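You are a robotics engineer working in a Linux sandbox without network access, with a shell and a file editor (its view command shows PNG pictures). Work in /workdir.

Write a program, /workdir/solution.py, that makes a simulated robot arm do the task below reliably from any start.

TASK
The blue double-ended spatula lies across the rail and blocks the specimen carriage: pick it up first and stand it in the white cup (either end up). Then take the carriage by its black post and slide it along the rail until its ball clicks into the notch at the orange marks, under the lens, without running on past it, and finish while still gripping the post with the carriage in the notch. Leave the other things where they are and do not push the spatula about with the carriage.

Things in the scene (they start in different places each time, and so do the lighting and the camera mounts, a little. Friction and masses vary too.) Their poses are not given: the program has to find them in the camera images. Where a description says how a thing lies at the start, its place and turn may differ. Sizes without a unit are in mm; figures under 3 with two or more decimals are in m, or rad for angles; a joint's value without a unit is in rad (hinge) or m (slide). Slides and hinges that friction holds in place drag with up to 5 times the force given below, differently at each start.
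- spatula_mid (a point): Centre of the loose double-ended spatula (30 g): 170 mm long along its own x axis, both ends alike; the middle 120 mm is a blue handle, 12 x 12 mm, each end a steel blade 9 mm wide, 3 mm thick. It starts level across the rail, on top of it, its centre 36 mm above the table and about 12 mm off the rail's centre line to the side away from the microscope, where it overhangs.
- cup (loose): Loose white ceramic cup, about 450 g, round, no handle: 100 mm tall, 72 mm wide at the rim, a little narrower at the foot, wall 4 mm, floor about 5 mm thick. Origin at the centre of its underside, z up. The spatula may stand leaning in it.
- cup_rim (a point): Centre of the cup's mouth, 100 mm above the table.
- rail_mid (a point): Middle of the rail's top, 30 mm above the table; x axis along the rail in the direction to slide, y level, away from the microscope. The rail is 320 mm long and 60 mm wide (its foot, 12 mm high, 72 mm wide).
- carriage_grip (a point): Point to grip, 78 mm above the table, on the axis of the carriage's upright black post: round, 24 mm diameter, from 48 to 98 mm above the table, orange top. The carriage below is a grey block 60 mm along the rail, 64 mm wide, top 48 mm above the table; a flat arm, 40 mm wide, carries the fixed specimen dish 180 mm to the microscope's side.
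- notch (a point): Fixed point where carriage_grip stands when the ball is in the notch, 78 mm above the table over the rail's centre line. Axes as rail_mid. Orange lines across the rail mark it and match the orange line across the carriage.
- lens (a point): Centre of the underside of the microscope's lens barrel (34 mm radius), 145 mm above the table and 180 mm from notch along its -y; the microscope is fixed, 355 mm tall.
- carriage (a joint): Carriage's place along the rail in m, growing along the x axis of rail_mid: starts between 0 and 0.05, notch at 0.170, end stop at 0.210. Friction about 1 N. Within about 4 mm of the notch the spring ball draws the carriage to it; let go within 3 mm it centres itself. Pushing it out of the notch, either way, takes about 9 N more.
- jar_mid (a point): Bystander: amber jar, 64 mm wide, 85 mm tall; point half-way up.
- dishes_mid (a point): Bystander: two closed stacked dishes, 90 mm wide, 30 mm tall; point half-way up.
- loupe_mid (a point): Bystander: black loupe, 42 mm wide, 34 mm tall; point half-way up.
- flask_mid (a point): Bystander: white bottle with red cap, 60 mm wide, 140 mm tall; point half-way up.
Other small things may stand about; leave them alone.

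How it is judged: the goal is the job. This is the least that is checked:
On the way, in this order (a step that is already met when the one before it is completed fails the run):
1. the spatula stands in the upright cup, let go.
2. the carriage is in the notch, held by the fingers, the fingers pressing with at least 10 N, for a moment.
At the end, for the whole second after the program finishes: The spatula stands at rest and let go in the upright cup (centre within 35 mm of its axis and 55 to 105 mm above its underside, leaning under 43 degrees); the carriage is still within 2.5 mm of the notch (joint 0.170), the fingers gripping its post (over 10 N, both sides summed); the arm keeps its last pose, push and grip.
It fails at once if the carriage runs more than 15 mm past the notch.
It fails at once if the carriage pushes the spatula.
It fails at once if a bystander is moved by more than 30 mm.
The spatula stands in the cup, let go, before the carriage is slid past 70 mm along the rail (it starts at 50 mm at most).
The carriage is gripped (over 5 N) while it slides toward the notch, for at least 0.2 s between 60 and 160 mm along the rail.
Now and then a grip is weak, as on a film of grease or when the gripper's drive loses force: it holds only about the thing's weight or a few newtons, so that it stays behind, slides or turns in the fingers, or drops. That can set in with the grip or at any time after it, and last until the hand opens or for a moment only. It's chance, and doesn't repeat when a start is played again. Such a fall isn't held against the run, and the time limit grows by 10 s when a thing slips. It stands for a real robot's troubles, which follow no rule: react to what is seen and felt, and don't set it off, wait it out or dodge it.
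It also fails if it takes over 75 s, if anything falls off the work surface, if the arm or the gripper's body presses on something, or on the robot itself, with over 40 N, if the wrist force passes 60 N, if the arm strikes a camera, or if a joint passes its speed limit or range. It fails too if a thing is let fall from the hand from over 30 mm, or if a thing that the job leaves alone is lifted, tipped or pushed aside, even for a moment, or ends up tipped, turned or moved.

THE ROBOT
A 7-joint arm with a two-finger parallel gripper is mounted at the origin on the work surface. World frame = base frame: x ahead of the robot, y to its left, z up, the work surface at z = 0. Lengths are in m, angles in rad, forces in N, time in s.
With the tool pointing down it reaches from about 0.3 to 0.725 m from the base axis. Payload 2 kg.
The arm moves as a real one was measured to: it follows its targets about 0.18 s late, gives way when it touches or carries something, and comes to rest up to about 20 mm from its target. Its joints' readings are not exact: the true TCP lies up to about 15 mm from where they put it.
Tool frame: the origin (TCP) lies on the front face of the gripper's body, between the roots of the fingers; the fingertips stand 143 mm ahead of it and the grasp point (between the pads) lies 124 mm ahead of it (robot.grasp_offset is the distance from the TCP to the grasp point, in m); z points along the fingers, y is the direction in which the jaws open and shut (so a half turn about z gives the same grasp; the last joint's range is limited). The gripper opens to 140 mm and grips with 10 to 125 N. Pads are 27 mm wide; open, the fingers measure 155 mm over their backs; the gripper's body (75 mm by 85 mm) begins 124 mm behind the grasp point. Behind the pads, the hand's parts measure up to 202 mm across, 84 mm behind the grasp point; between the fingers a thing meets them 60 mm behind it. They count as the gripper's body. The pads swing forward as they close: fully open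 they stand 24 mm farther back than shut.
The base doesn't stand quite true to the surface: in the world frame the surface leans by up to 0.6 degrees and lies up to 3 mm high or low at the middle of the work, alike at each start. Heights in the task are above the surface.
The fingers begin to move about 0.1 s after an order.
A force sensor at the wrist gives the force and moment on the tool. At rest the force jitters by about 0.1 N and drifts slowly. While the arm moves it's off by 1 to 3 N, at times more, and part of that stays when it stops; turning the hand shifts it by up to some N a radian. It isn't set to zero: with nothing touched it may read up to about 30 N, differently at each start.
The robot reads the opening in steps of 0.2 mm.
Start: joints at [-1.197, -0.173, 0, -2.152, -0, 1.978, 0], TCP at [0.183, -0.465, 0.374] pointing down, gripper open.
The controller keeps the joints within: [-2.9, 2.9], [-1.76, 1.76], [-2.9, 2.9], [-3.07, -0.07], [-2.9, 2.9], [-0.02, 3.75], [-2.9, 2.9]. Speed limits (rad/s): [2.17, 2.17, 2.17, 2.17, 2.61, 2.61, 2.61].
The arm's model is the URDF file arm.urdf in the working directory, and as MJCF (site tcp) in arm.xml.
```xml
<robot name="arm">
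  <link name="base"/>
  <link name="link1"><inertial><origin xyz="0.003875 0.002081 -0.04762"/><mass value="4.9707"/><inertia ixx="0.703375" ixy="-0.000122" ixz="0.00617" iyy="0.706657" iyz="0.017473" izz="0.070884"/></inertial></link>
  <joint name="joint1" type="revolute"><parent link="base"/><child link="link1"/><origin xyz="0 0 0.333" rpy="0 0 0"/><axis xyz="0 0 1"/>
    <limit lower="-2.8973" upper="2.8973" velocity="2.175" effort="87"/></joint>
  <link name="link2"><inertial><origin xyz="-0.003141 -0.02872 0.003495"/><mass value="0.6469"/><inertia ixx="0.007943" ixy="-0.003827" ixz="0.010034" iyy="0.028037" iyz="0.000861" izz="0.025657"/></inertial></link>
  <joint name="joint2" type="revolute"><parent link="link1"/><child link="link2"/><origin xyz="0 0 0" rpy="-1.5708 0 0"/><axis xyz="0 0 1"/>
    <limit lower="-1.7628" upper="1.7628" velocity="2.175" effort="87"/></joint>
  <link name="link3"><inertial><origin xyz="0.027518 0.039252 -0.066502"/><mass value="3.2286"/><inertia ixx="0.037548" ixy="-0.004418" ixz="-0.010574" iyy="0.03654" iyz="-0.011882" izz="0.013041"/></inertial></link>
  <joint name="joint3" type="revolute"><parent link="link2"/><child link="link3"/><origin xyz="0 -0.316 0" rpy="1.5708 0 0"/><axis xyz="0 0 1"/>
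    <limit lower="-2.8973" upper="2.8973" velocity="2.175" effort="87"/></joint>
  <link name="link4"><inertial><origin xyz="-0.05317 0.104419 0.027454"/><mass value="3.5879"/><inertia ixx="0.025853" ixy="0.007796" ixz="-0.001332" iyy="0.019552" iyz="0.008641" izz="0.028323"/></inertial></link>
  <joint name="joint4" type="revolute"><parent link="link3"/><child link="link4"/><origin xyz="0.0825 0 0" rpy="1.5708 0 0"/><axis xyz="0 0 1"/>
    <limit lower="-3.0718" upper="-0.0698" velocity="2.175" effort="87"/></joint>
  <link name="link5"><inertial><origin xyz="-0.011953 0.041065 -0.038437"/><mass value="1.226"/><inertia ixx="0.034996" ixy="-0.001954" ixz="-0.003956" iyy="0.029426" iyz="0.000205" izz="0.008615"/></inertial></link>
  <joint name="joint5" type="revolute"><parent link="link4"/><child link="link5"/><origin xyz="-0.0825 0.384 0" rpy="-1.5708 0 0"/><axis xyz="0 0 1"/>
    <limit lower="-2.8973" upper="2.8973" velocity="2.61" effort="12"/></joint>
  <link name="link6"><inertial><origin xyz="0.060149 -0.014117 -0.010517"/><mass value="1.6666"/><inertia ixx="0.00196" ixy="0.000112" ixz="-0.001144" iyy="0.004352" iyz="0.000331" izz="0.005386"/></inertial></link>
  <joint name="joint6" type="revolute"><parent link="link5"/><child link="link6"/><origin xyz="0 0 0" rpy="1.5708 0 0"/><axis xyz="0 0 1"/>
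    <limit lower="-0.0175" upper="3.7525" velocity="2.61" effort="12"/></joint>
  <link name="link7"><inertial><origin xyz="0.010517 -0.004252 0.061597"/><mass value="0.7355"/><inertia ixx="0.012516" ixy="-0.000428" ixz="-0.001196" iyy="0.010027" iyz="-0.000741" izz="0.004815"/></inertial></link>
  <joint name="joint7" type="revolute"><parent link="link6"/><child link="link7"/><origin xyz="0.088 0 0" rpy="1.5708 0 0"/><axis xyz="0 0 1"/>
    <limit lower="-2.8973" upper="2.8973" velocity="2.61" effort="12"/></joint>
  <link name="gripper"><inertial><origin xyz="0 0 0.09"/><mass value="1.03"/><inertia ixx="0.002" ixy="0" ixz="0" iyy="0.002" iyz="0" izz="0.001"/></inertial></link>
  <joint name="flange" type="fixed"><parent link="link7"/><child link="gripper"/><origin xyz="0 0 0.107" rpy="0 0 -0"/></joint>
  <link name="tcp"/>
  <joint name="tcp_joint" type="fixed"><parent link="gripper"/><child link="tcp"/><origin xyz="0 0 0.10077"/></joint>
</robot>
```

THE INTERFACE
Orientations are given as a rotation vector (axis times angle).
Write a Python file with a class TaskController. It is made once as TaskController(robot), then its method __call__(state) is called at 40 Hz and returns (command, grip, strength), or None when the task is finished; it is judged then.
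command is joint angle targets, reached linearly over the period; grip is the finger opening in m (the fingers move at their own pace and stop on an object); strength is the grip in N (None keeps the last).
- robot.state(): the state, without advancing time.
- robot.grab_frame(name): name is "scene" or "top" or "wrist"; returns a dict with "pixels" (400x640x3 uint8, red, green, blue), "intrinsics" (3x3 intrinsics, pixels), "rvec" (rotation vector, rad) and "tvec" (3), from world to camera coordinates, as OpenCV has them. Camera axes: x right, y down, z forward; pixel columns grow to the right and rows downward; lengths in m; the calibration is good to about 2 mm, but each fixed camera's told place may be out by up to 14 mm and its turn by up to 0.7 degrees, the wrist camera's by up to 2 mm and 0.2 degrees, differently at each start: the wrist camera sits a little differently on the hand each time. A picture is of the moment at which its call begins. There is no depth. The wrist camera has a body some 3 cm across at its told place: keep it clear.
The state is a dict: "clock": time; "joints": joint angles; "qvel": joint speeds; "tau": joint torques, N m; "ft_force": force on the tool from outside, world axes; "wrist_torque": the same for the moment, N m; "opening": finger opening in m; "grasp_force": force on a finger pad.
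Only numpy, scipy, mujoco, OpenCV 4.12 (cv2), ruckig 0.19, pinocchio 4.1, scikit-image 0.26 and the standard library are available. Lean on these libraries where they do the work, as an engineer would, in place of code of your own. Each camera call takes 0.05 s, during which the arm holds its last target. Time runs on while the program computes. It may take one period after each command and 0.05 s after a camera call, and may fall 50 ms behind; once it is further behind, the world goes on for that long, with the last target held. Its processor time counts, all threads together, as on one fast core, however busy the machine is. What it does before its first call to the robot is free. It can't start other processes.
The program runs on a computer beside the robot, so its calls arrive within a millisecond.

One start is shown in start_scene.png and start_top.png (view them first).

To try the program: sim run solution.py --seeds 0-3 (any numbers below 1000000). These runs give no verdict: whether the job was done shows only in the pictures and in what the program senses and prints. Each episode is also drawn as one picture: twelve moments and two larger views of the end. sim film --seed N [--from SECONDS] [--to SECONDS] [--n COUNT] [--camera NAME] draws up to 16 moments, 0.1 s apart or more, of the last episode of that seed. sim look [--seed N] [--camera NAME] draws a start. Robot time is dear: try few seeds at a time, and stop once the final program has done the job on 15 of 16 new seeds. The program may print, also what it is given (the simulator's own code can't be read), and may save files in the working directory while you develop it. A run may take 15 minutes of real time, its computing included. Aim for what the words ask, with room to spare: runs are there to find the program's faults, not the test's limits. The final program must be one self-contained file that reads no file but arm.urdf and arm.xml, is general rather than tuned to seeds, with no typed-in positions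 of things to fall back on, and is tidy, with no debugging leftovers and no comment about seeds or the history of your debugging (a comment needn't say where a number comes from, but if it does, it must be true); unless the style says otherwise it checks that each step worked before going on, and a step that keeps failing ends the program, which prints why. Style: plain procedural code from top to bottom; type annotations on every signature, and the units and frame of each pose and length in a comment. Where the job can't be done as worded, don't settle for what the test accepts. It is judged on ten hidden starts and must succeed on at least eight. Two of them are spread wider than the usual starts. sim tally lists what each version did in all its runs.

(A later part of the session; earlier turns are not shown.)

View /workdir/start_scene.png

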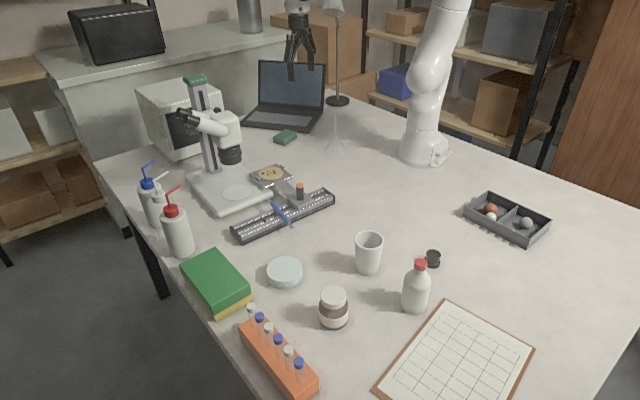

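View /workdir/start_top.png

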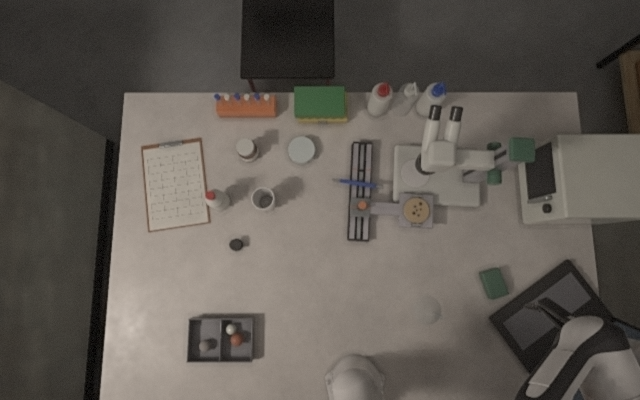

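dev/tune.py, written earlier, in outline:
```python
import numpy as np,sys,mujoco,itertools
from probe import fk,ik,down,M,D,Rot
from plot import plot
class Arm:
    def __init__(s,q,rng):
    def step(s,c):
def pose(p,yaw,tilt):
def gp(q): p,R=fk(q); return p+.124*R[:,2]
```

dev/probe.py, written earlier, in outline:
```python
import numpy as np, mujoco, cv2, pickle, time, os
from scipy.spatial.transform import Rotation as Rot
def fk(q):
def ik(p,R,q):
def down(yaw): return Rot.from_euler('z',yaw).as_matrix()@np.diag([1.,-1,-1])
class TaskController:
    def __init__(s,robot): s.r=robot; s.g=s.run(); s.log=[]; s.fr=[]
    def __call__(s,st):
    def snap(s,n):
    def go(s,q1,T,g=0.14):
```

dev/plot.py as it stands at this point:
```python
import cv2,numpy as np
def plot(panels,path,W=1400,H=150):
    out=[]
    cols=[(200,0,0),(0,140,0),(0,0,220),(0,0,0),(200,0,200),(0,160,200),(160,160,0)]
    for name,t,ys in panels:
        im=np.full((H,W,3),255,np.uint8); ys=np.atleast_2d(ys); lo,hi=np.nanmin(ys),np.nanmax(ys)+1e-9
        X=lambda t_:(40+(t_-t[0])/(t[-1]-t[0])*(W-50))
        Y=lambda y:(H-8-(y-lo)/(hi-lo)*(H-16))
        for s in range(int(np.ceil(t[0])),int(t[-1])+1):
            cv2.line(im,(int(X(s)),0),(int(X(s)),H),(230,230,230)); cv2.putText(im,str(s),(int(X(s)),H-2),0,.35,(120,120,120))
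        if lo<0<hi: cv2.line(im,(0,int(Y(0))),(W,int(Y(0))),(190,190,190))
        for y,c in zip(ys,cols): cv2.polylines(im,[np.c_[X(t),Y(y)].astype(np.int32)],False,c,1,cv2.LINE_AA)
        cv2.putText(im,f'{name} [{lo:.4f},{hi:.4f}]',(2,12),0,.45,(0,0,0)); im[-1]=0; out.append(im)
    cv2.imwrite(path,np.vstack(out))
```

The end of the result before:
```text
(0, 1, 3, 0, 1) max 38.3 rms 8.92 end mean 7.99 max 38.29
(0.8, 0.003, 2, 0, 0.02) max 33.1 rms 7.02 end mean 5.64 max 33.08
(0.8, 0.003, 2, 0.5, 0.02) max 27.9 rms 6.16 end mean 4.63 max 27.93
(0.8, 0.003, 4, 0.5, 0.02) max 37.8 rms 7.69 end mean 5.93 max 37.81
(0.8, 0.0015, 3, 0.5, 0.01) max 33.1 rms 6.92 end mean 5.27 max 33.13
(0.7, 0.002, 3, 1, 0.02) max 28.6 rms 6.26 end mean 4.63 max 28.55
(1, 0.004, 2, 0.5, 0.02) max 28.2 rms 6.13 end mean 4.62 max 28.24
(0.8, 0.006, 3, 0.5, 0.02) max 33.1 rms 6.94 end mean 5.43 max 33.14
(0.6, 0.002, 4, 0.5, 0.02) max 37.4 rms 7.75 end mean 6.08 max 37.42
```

```bash
cd /workdir; cat > dev/b.py <<'E'
import sys; sys.path.insert(0,'dev')
from tune import *
np.set_printoptions(precision=2,suppress=True)
print(Q[ends])
E,C=run(.8,.003,2,.5,.02,0); t=np.arange(len(E))/40
plot([('E',t,np.clip(E.T,-6,6))]+[(f'c{i}',t,C[:,i]) for i in range(7)],'m.png')
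E
python dev/b.py
```

View /workdir/m.png

```text
[[ 0.05  0.07  0.1  -2.25 -0.51  2.21 -1.13]
 [ 0.05  0.09  0.1  -2.24 -0.51  2.21 -1.12]
 [ 0.01  0.23  0.05 -2.28 -0.62  2.39 -1.05]
 [ 0.03 -0.11  0.08 -2.06 -0.41  1.88 -1.35]
 [ 0.27 -0.53  0.37 -2.88  0.88  3.29 -0.55]
 [ 0.29 -0.51  0.34 -2.87  0.87  3.29 -0.56]
 [ 0.78  0.03 -0.3  -3.01  0.19  3.94 -0.01]]
```

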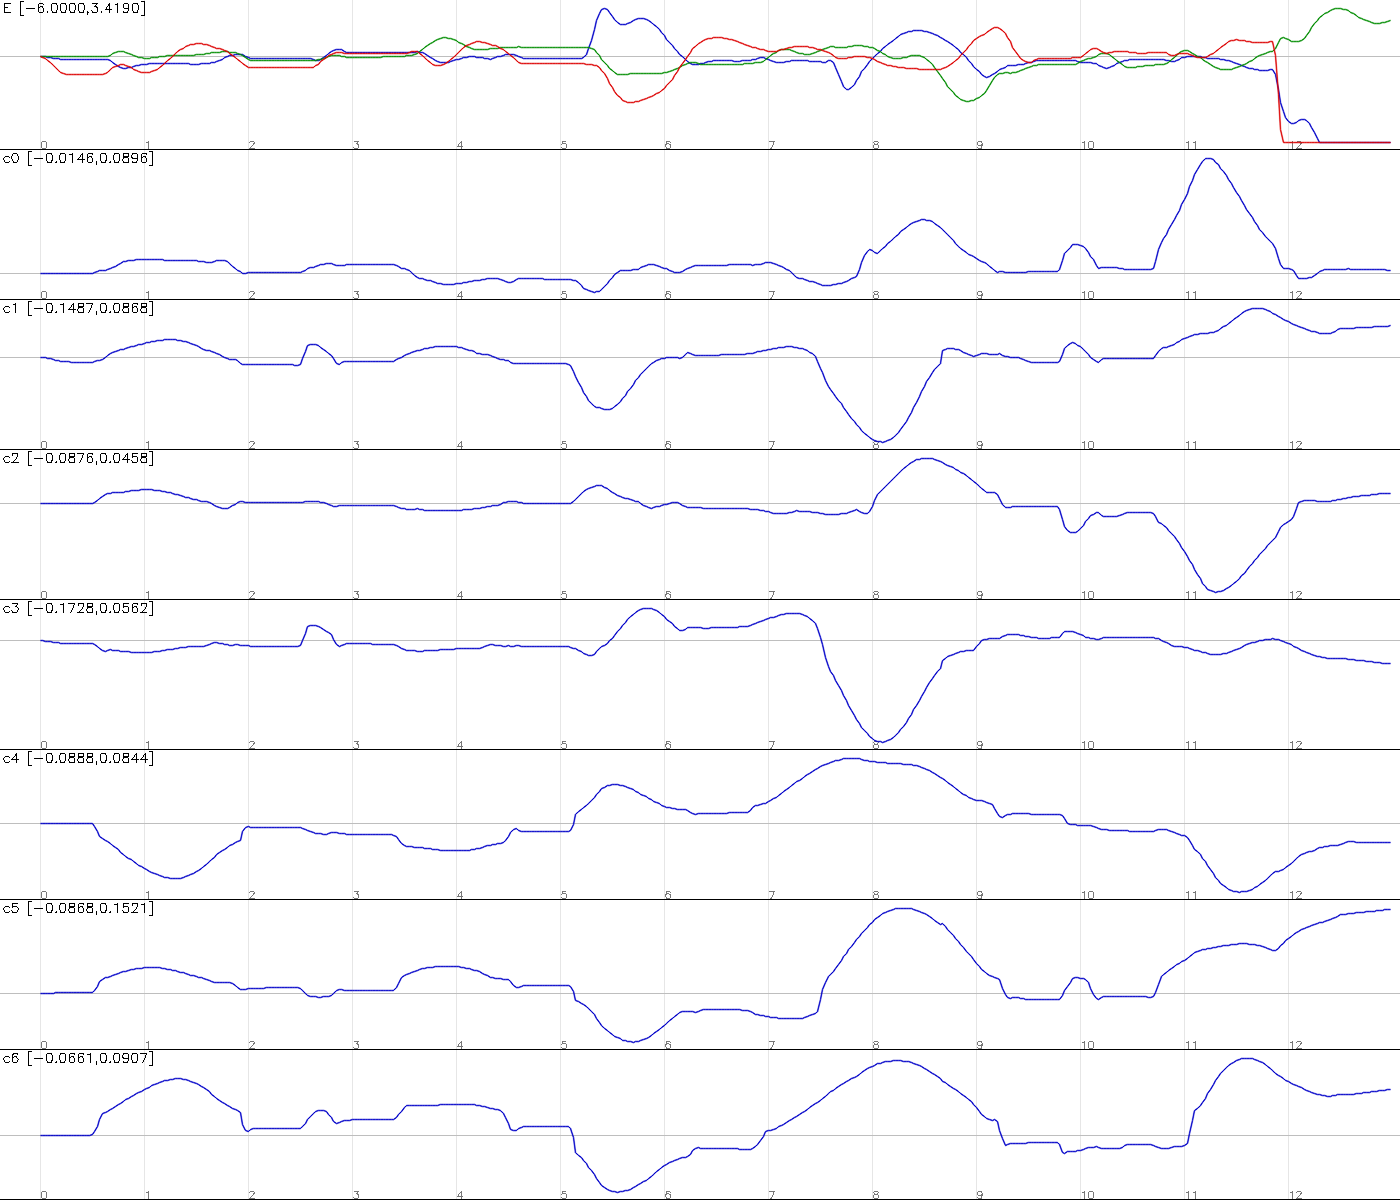

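```bash
cd /workdir; cat > dev/c.py <<'E'
import sys; sys.path.insert(0,'dev')
from probe import *
LO=M.jnt_range[:,0];HI=M.jnt_range[:,1]
def pose(p,yaw,tilt):
    R=down(yaw)@Rot.from_euler('y',tilt).as_matrix(); return np.array(p)-.124*R[:,2],R
def ik2(p,R,q):
    q=q.copy()
    for i in range(6):
        pp,RR=fk(q); e=np.r_[p-pp,Rot.from_matrix(R@RR.T).as_rotvec()]
        J=np.zeros((7,7)); mujoco.mj_jacSite(M,D,J[:3],J[3:6],0)
        J[6,2]=.05; e=np.r_[e,-.05*q[2]]
        dq=np.linalg.solve(J.T@J+1e-5*np.eye(7),J.T@e); q+=dq*min(1,0.3/(abs(dq).max()+1e-9))
    return q,np.linalg.norm(e[:6])
for tilt in(50,65):
  print('tilt',tilt,'yaw rel bearing', list(range(-135,181,15)))
  for r in(.36,.42,.48,.54,.6,.66,.72):
    row=[]
    for y in range(-135,181,15):
        q=np.array([0,-.17,0,-2.15,0,2,0.]);m=9
        for u in np.linspace(0,1,8): q,e=ik2(*pose([.5+(r-.5)*u,0,.28],np.radians(y)*u,np.radians(tilt)*u),q)
        for z in np.linspace(.28,.13,4):
            q,e=ik2(*pose([r,0,z],np.radians(y),np.radians(tilt)),q); m=min(m,(q-LO).min(),(HI-q).min(),9 if e<1e-3 else -1)
        row.append('%4.1f'%m if m>0 else '   -')
    print(r,' '.join(row))
E
python dev/c.py
```

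```text
tilt 50 yaw rel bearing [-135, -120, -105, -90, -75, -60, -45, -30, -15, 0, 15, 30, 45, 60, 75, 90, 105, 120, 135, 150, 165, 180]
0.36  0.1  0.2  0.2  0.3  0.4  0.2    -    -    -    -    -    -    -  0.2  0.4  0.3  0.2  0.2  0.1    -    -    -
0.42  0.1  0.2  0.3  0.4  0.4  0.3  0.2    -    -    -    -    -  0.2  0.3  0.4  0.4  0.3  0.2  0.1  0.0    -    -
0.48  0.2  0.3  0.4  0.4  0.5  0.5  0.3  0.2  0.1    -  0.1  0.2  0.3  0.5  0.5  0.4  0.4  0.3  0.2  0.1    -    -
0.54  0.3  0.4  0.4  0.5  0.5  0.6  0.5  0.4  0.3    -  0.3  0.4  0.5  0.6  0.5  0.5  0.4  0.4  0.3    -    -    -
0.6    -  0.5  0.5  0.6  0.6  0.7  0.7  0.6  0.4    -  0.4  0.6  0.7  0.7  0.6  0.6  0.5  0.5    -    -    -    -
0.66    -    -  0.6  0.7  0.7  0.7  0.7  0.7  0.5  0.0  0.5  0.7  0.7  0.7  0.7  0.7  0.6    -    -    -    -    -
0.72    -    -    -  0.8  0.8  0.8  0.8  0.8  0.6  0.1  0.6  0.8  0.8  0.8  0.8  0.8    -    -    -    -    -    -
tilt 65 yaw rel bearing [-135, -120, -105, -90, -75, -60, -45, -30, -15, 0, 15, 30, 45, 60, 75, 90, 105, 120, 135, 150, 165, 180]
0.36  0.1  0.1  0.2  0.2  0.2  0.2  0.0    -    -    -    -    -  0.0  0.2  0.2  0.2  0.2  0.1  0.1    -    -    -
0.42  0.1  0.2  0.2  0.2  0.2  0.2  0.2    -    -    -    -    -  0.2  0.2  0.2  0.2  0.2  0.2  0.1  0.0    -    -
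0.48  0.2  0.3  0.3  0.3  0.3  0.3  0.2  0.1  0.0    -  0.0  0.1  0.2  0.3  0.3  0.3  0.3  0.3  0.2    -    -    -
0.54    -  0.4  0.4  0.4  0.4  0.3  0.3  0.2  0.0    -  0.0  0.2  0.3  0.3  0.4  0.4  0.4  0.4    -    -    -    -
0.6    -    -  0.5  0.5  0.5  0.4  0.3  0.2  0.0    -  0.0  0.2  0.3  0.4  0.5  0.5  0.5    -    -    -    -    -
0.66    -    -    -  0.6  0.5  0.5  0.4  0.3  0.1    -  0.1  0.3  0.4  0.5  0.5  0.6    -    -    -    -    -    -
0.72    -    -    -  0.6  0.7  0.6  0.5  0.3  0.1    -  0.1  0.3  0.5  0.6  0.7  0.6    -    -    -    -    -    -
```

```bash
cd /workdir; cat > dev/d.py <<'E'
import pickle,cv2,numpy as np
from scipy.spatial.transform import Rotation as Rot
log,fr=pickle.load(open('data/probe0.pkl','rb'))
def rect(f,z,c,size,res):
    R=Rot.from_rotvec(f['rvec']).as_matrix();K=f['intrinsics'];t=f['tvec']
    H=K@np.c_[R[:,0]*res,-R[:,1]*res,R@np.array([c[0]-size[0]/2,c[1]+size[1]/2,z])+t]
    return cv2.warpPerspective(f['pixels'][:,:,::-1],H,(int(size[0]/res),int(size[1]/res)),flags=cv2.WARP_INVERSE_MAP|cv2.INTER_CUBIC)
ims=[rect(fr[i][1],.03,(.56,-.12),(.4,.2),.0005) for i in (0,1,5,6)]
cv2.imwrite('m.png',cv2.convertScaleAbs(np.vstack([np.hstack(ims[:2]),np.hstack(ims[2:])]),alpha=1.4))
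E
python dev/d.py
```

View /workdir/m.png

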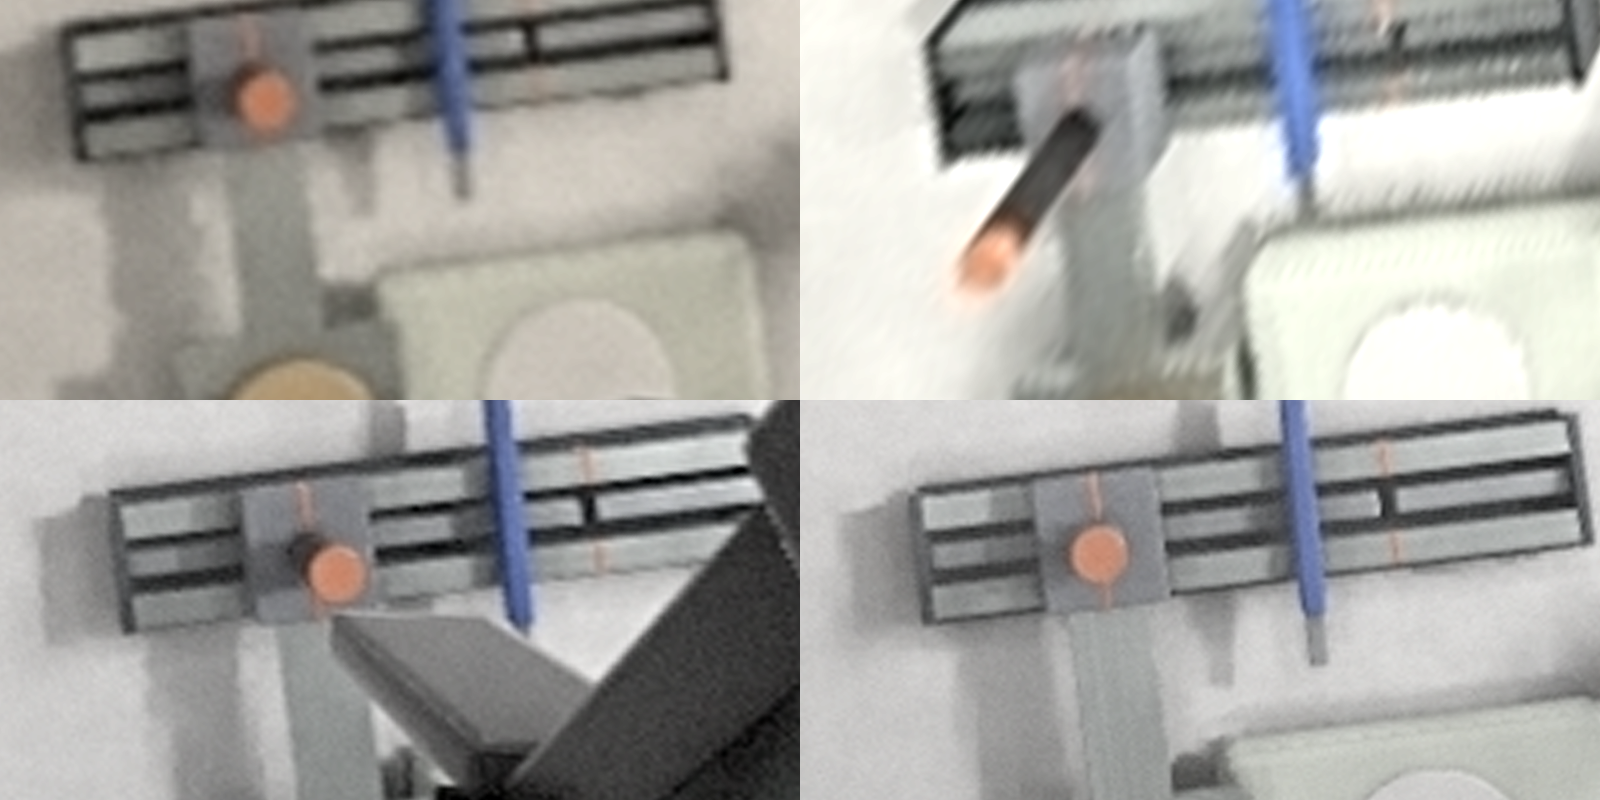

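```bash
cd /workdir; cat > dev/probe2.py <<'E'
import numpy as np, mujoco, cv2, pickle, time, os
from scipy.spatial.transform import Rotation as Rot
M=mujoco.MjModel.from_xml_path('arm.xml'); D=mujoco.MjData(M)
Kq=np.array([40,30,50,25,35,25,10.]);Kd=np.array([4,6,5,5,3,2,1.]);Kx=np.array([400,400,400,15,15,15.]);Kxd=np.array([37,37,37,2,2,2.])
FR=np.array([.65,.7,.55,.95,.75,.8,.45])
def fk(q):
    D.qpos[:]=q; mujoco.mj_kinematics(M,D); mujoco.mj_comPos(M,D)
    return D.site_xpos[0].copy(), D.site_xmat[0].reshape(3,3).copy()
def down(yaw): return Rot.from_euler('z',yaw).as_matrix()@np.diag([1.,-1,-1])
def pose(w):
    R=down(w[3])@Rot.from_euler('y',w[4]).as_matrix(); return w[:3]-.124*R[:,2],R
def ik2(p,R,q):
    q=q.copy()
    for i in range(2):
        pp,RR=fk(q); e=np.r_[p-pp,Rot.from_matrix(R@RR.T).as_rotvec()]
        J=np.zeros((7,7)); mujoco.mj_jacSite(M,D,J[:3],J[3:6],0)
        J[6,2]=.05; e=np.r_[e,-.05*q[2]]
        q+=np.linalg.solve(J.T@J+1e-5*np.eye(7),J.T@e)
    return q
class TaskController:
    def __init__(s,robot): s.r=robot; s.g=s.run(); s.log=[]; s.fr=[]; s.I=np.zeros(7); s.op=.045
    def __call__(s,st):
        s.st=st
        try: r=next(s.g)
        except StopIteration:
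            pickle.dump((s.log,s.fr),open(f'data/probe2.pkl','wb')); return None
        s.H.append(r); Q=s.H
        v=(r-Q[-2])*40; a=(r-2*Q[-2]+Q[-3])*1600; e=Q[-5]-st['joints']
        fk(r); J=np.zeros((6,7)); mujoco.mj_jacSite(M,D,J[:3],J[3:],0); mujoco.mj_crb(M,D); Ma=np.zeros(7); mujoco.mj_mulM(M,D,Ma,a)
        K=np.diag(Kq)+J.T@(Kx[:,None]*J); B=np.diag(Kd)+J.T@(Kxd[:,None]*J)
        s.I+=2*np.clip(e,-.01,.01)/40
        c=Q[-2]+s.I+.5*e+np.linalg.solve(K,B@v+Ma+.8*FR*np.clip(v/.02+e/.003,-1,1))
        s.log.append((st,c,Q[-5])); return c,s.op,40
    def snap(s,n):
        f=s.r.grab_frame(n); st=s.r.state(); s.fr.append((n,f,st))
    def go(s,w,T):
        w=np.array(w); w[3:]=np.radians(w[3:]); n=int(T*40)
        for i in range(1,n+1):
            u=i/n; yield ik2(*pose(s.w+(w-s.w)*(10*u**3-15*u**4+6*u**5)),s.H[-1])
        s.w=w
        for i in range(20): yield s.H[-1]
        p,R=fk(s.st['joints']); print(np.round((p+.124*R[:,2]-w[:3])*1e3,1),s.st['ft_force'].round(1),s.st['joints'].round(2))
    def run(s):
        q=np.array(s.st['joints']); s.H=[q]*6; p,R=fk(q); s.w=np.r_[p+.124*R[:,2],np.arctan2(R[1,0],R[0,0]),0]
        s.snap('top');s.snap('scene')
        yield from s.go([.33,-.15,.34,-20,0],1.6)
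        yield from s.go([.56,-.01,.2,97,0],2.2); s.snap('wrist')
        yield from s.go([.60,.005,.11,97,-25],1.3); s.snap('wrist')
        yield from s.go([.55,.10,.22,97,0],1.3); s.snap('wrist')
        yield from s.go([.55,.30,.25,97,0],1.3); s.snap('wrist')
        s.op=.012
        yield from s.go([.55,.26,.28,85,55],2); s.snap('wrist');s.snap('scene');s.snap('top')
        s.op=.06
        yield from s.go([.51,-.09,.25,97,0],2.2)
        yield from s.go([.51,-.09,.15,97,0],1); s.snap('wrist');s.snap('scene')
E
sim run dev/probe2.py --seeds 1; cat > dev/e.py <<'E'
import sys; sys.path.insert(0,'dev')
from probe2 import *; from plot import plot
log,fr=pickle.load(open('data/probe2.pkl','rb'))
def gp(q): p,R=fk(q); return p+.124*R[:,2]
t=np.array([l[0]['clock'] for l in log]); E=np.array([gp(l[0]['joints'])-gp(l[2]) for l in log])*1e3
plot([('E',t,E.T),('f',t,np.array([l[0]['ft_force'] for l in log]).T),('op',t,[[l[0]['opening'] for l in log]])]+[(f'j{i}',t,[[l[2][i]-l[0]['joints'][i] for l in log],[(l[1][i]-l[2][i])*.1 for l in log]]) for i in range(7)],'p.png',H=120)
im=[f[1]['pixels'][:,:,::-1] for f in fr[2:]]
cv2.imwrite('m.png',np.vstack([np.hstack(im[i*3:i*3+3]) for i in range(3)]))
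E
python dev/e.py
```

View /workdir/m.png

View /workdir/p.png

```text
seed 1: ran (18.75 s)
  peaks (forces smoothed over 0.04 s; joint_speed as a share of its limit): {'wrist_N': 2.03, 'joint_speed': 0.54}
  printed:
    [-1.1  2.1 -0.8] [ 1.2 -3.5 -2. ] [-0.42 -0.63 -0.   -2.32  0.    1.69 -0.08]
    [ 0.8  0.7 -0.4] [-0.9 -2.  -1.8] [-0.02  0.05 -0.   -2.03  0.    2.07 -1.71]
    [ 1.1  0.8 -1.3] [-0.6 -1.4 -2.5] [ 0.2   0.3  -0.   -1.98 -0.54  2.17 -1.16]
    [-1.   0.9  0.1] [-0.8 -1.7 -2.2] [ 0.18  0.02 -0.   -2.    0.    2.03 -1.51]
    [-0.8  2.   0.5] [-0.5 -1.8 -1.8] [ 0.5   0.21 -0.   -1.68  0.    1.89 -1.19]
    [-0.1 -0.2  0.5] [-0.5 -3.5 -1.2] [ 0.04  0.01 -0.   -2.16  1.1   1.99 -2.02]
    [-0.7 -1.3  0.2] [-0.6 -1.8 -1.8] [-0.18 -0.12 -0.   -2.09 -0.    1.97 -1.87]
    [-1.  -0.8 -0.3] [-0.7 -1.8 -2.1] [-0.18 -0.02 -0.   -2.25 -0.    2.23 -1.87]
seed 1 drawn, picture: /workdir/pics/film_2_1.png
1 run
```

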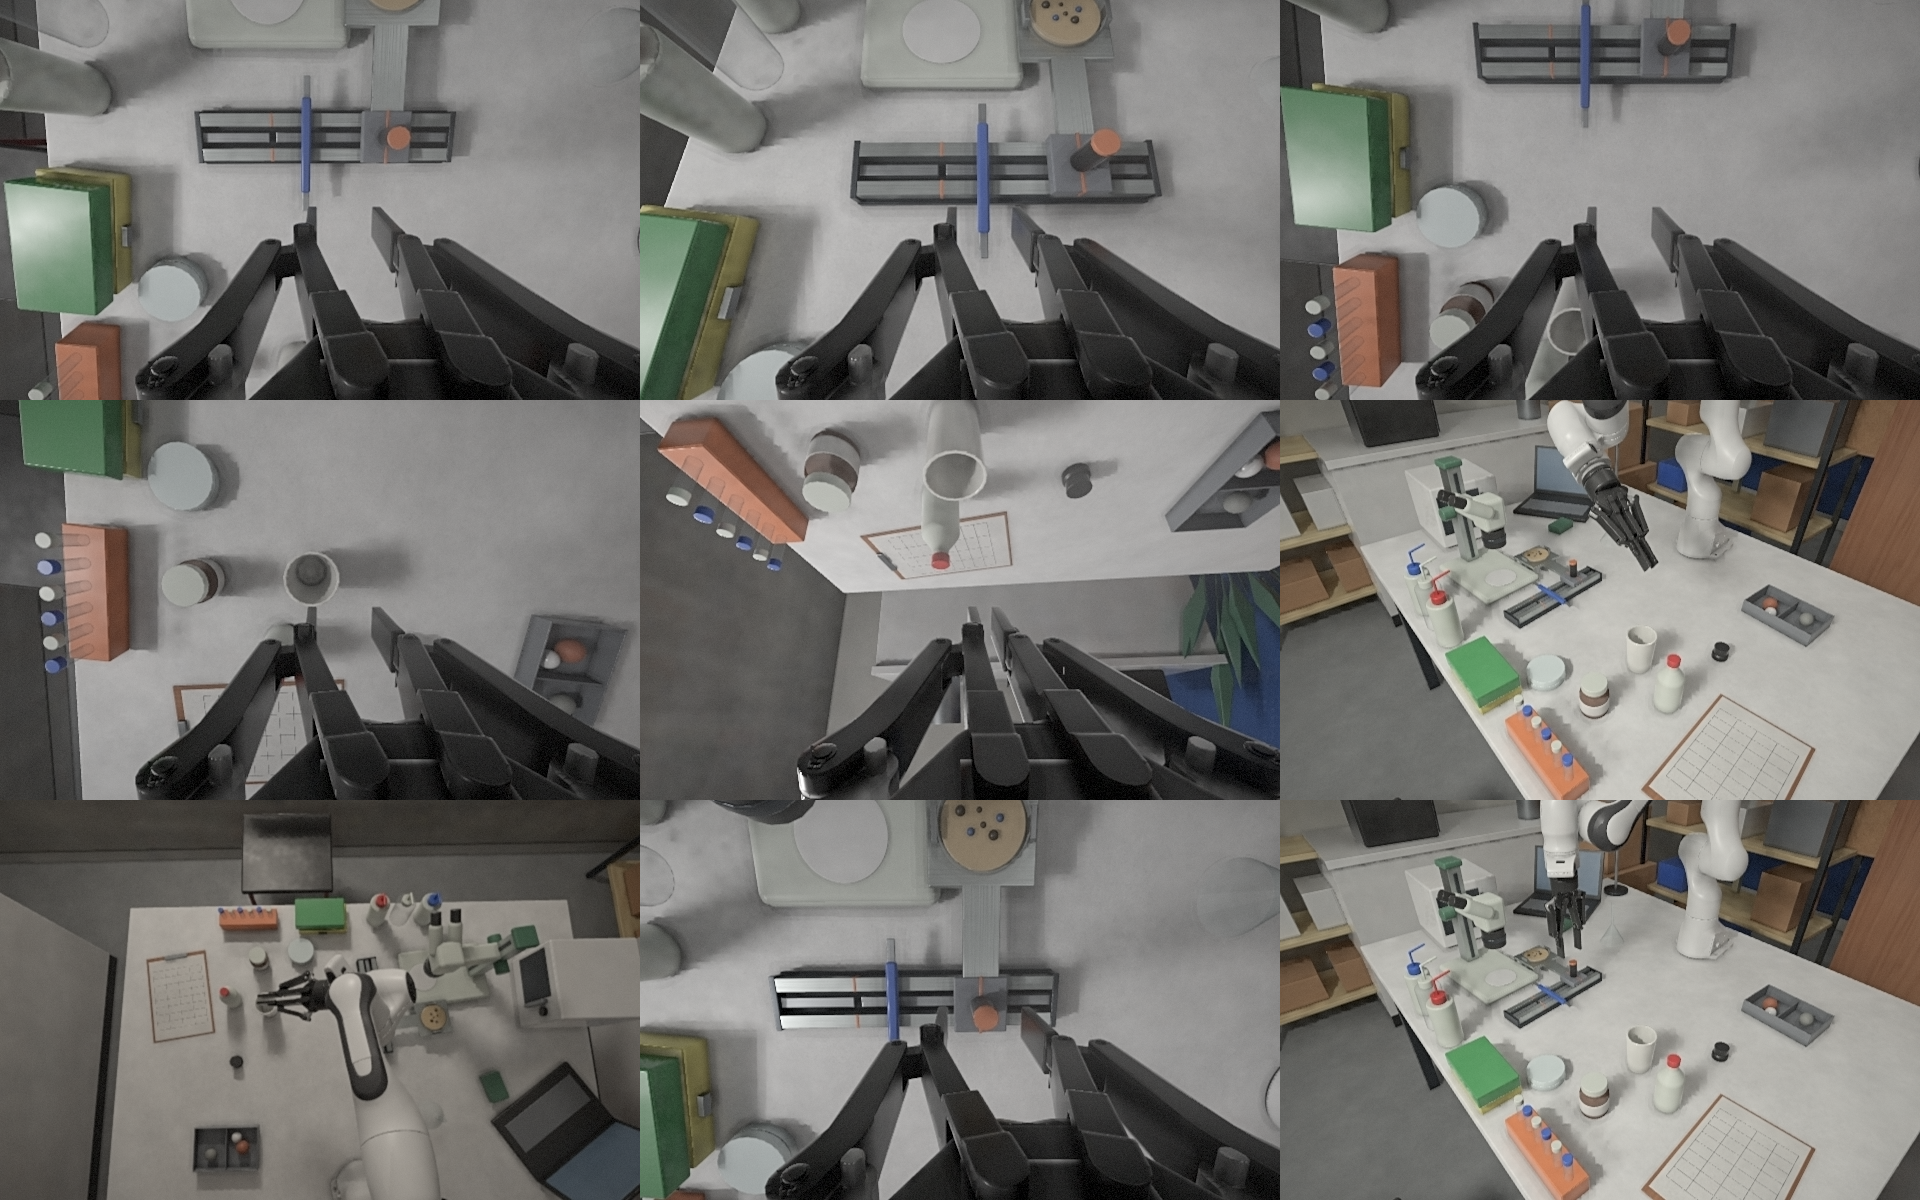

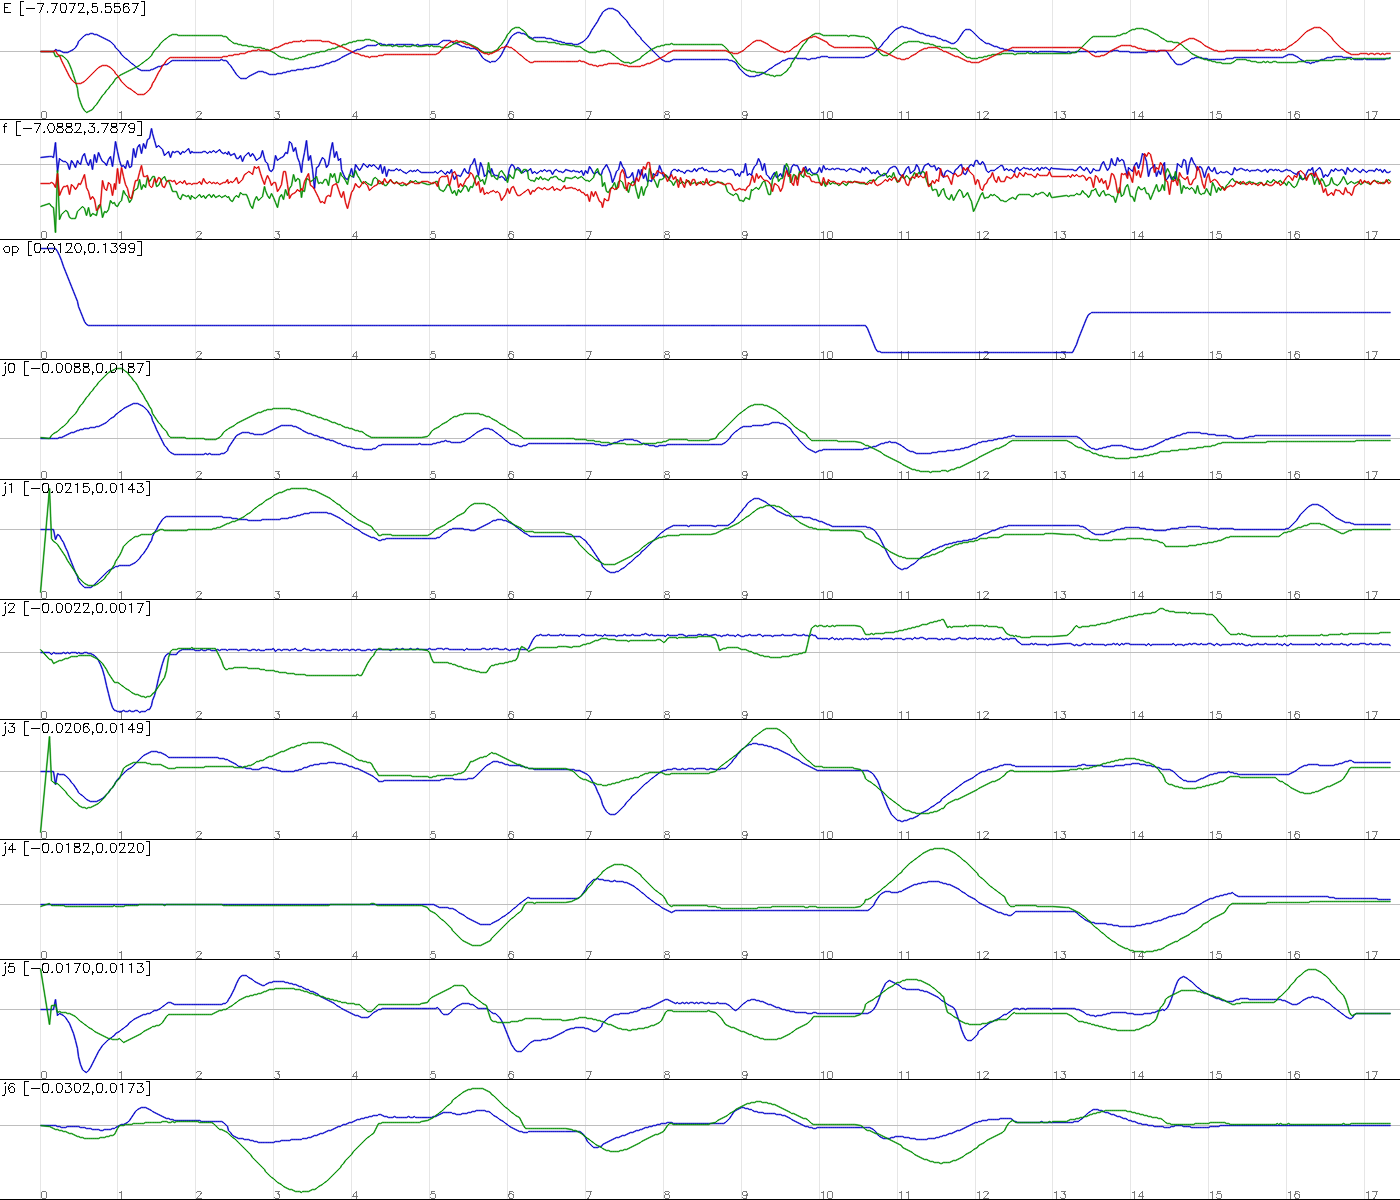

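```bash
cd /workdir; cat > dev/d.py <<'E'
import pickle,cv2,numpy as np
from scipy.spatial.transform import Rotation as Rot
log,fr=pickle.load(open('data/probe2.pkl','rb'))
def rect(f,z,c,size,res,a=np.radians(7)):
    R=Rot.from_rotvec(f['rvec']).as_matrix();K=f['intrinsics'];t=f['tvec']
    ex=np.array([np.cos(a),np.sin(a),0]);ey=np.array([-np.sin(a),np.cos(a),0])
    H=K@np.c_[R@ex*res,-R@ey*res,R@(np.array([c[0],c[1],z])-ex*size[0]/2+ey*size[1]/2)+t]
    return cv2.warpPerspective(f['pixels'][:,:,::-1],H,(int(size[0]/res),int(size[1]/res)),flags=cv2.WARP_INVERSE_MAP|cv2.INTER_CUBIC)
ims=[rect(fr[i][1],.03,(.585,-.085),(.4,.11),.00025) for i in (2,3,4,9)]
cv2.imwrite('m.png',cv2.convertScaleAbs(np.vstack(ims),alpha=1.4))
a=fr[3][1]['pixels'][90:270,300:480,::-1];b=fr[5][1]['pixels'][90:270,220:400,::-1];c=fr[6][1]['pixels'][0:180,220:400,::-1]
cv2.imwrite('p.png',cv2.resize(np.hstack([a,b,c]),None,fx=3,fy=3,interpolation=cv2.INTER_NEAREST))
p=fr[3][1]['pixels']; print(p[150,333:352]); print(p[115:128,342]); print(p[143,465],p[150,296:305]); 
E
python dev/d.py
```

View /workdir/m.png

View /workdir/p.png

```text
[[103 106 108]
 [ 95  99 104]
 [ 99 104 114]
 [102 108 127]
 [101 111 140]
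 [ 93 106 144]
 [ 90 105 150]
 [ 83  99 148]
 [ 82  99 149]
 [ 82  98 148]
 [ 81  97 145]
 [ 84  99 146]
 [ 84  97 140]
 [ 85  97 133]
 [ 70  79 108]
 [ 85  91 111]
 [ 82  87  99]
 [ 82  85  91]
 [ 82  84  86]]
[[112 114 115]
 [116 118 119]
 [115 116 117]
 [116 117 119]
 [107 109 112]
 [104 106 112]
 [105 109 120]
 [ 96 102 122]
 [ 84  94 122]
 [ 87  99 136]
 [ 89 103 146]
 [ 84  99 145]
 [ 85 100 147]]
[160 110  90] [[123 125 122]
 [125 124 121]
 [126 120 115]
 [133 119 112]
 [148 126 117]
 [149 122 111]
 [139 113 102]
 [133 115 106]
 [132 121 115]]
```

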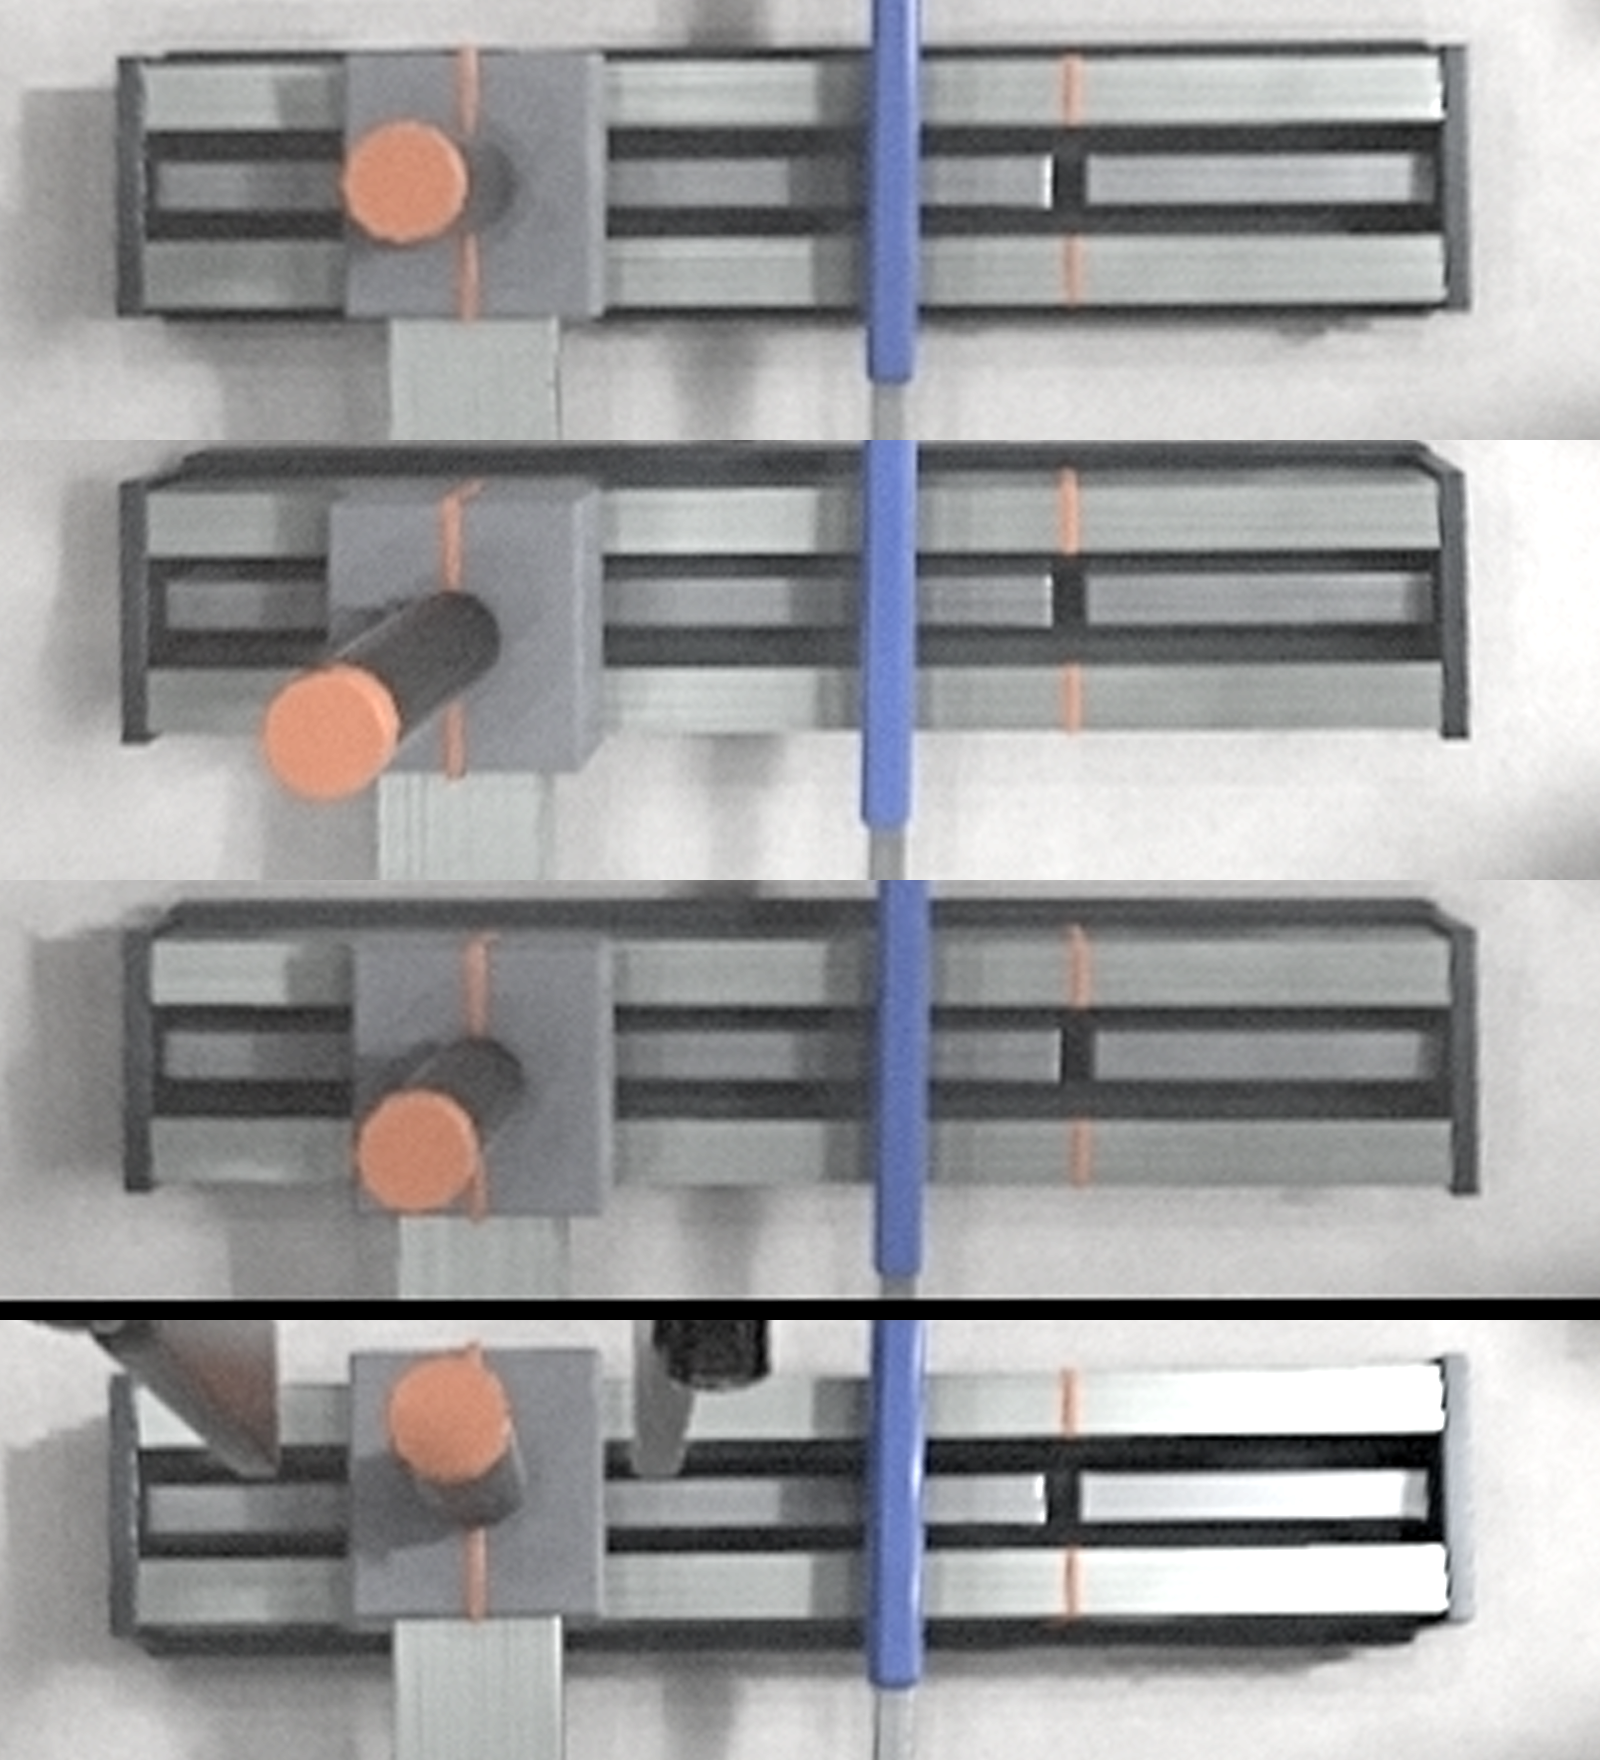

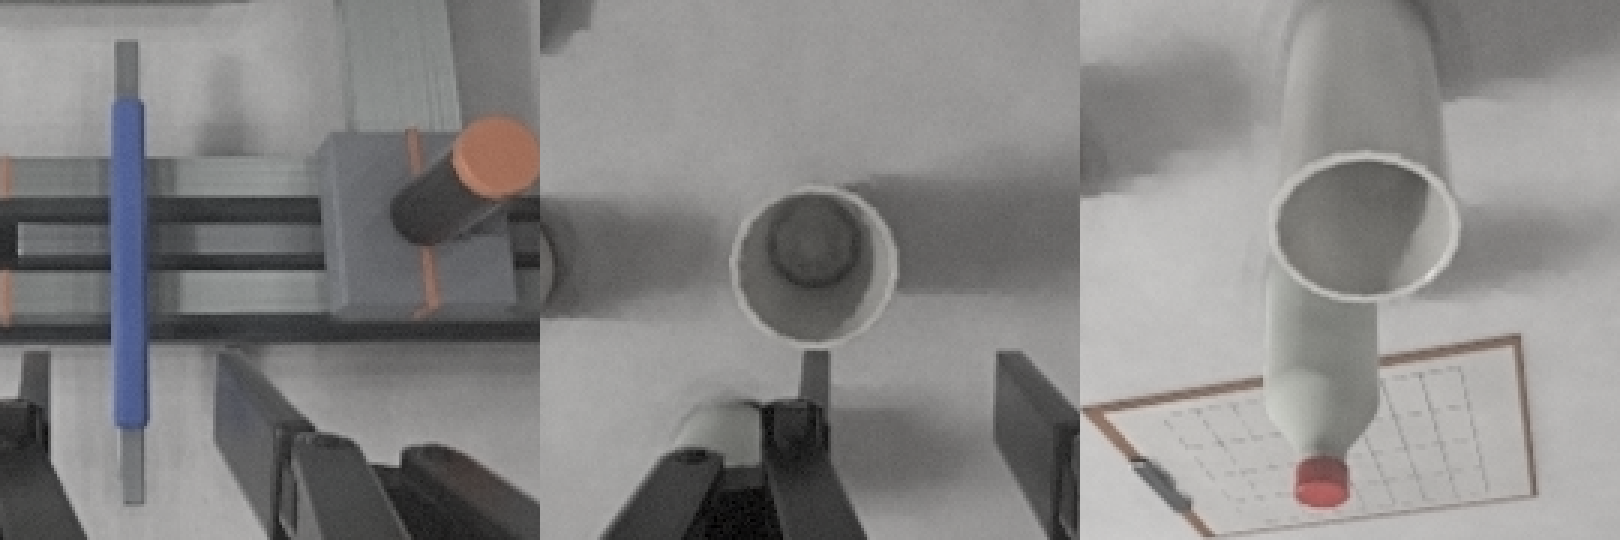

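```bash
cd /workdir; cat > dev/f.py <<'E'
import pickle,cv2,numpy as np
from scipy.spatial.transform import Rotation as Rot
log,fr=pickle.load(open('data/probe2.pkl','rb'))
a=np.radians(7.3);ex=np.array([np.cos(a),np.sin(a),0]);ey=np.array([-np.sin(a),np.cos(a),0])
def draw(f,mid,crop,k):
    im=cv2.resize(f['pixels'][:,:,::-1],None,fx=k,fy=k,interpolation=cv2.INTER_CUBIC); im=cv2.convertScaleAbs(im,alpha=1.3)
    for (x0,x1,y0,y1,h),col in [((-.16,.16,-.03,.03,.03),(0,0,255)),((-.02,.16,-.39,-.09,.025),(0,255,0)),((.02,.2,-.30,-.13,.29),(255,0,0)),((.02,.12,-.40,-.30,.355),(0,255,255)),((-.14,-.02,-.235,-.125,.055),(255,0,255))]:
        P=np.array([mid+ex*x+ey*y+[0,0,z] for z in(0,h) for x,y in((x0,y0),(x1,y0),(x1,y1),(x0,y1))])
        p=((cv2.projectPoints(P,f['rvec'],f['tvec'],f['intrinsics'],None)[0][:,0]+.5)*k).astype(np.int32)
        cv2.polylines(im,[p[:4],p[4:]],True,col,1); [cv2.line(im,p[i],p[i+4],col) for i in range(4)]
    return im[crop[1]*k:(crop[1]+220)*k,crop[0]*k:(crop[0]+260)*k]
cv2.imwrite('m.png',np.hstack([draw(fr[0][1],np.array([.556,-.064,0]),(330,60),3),draw(fr[1][1],np.array([.57,-.03,0]),(90,30),3)]))
E
python dev/f.py
```

View /workdir/m.png

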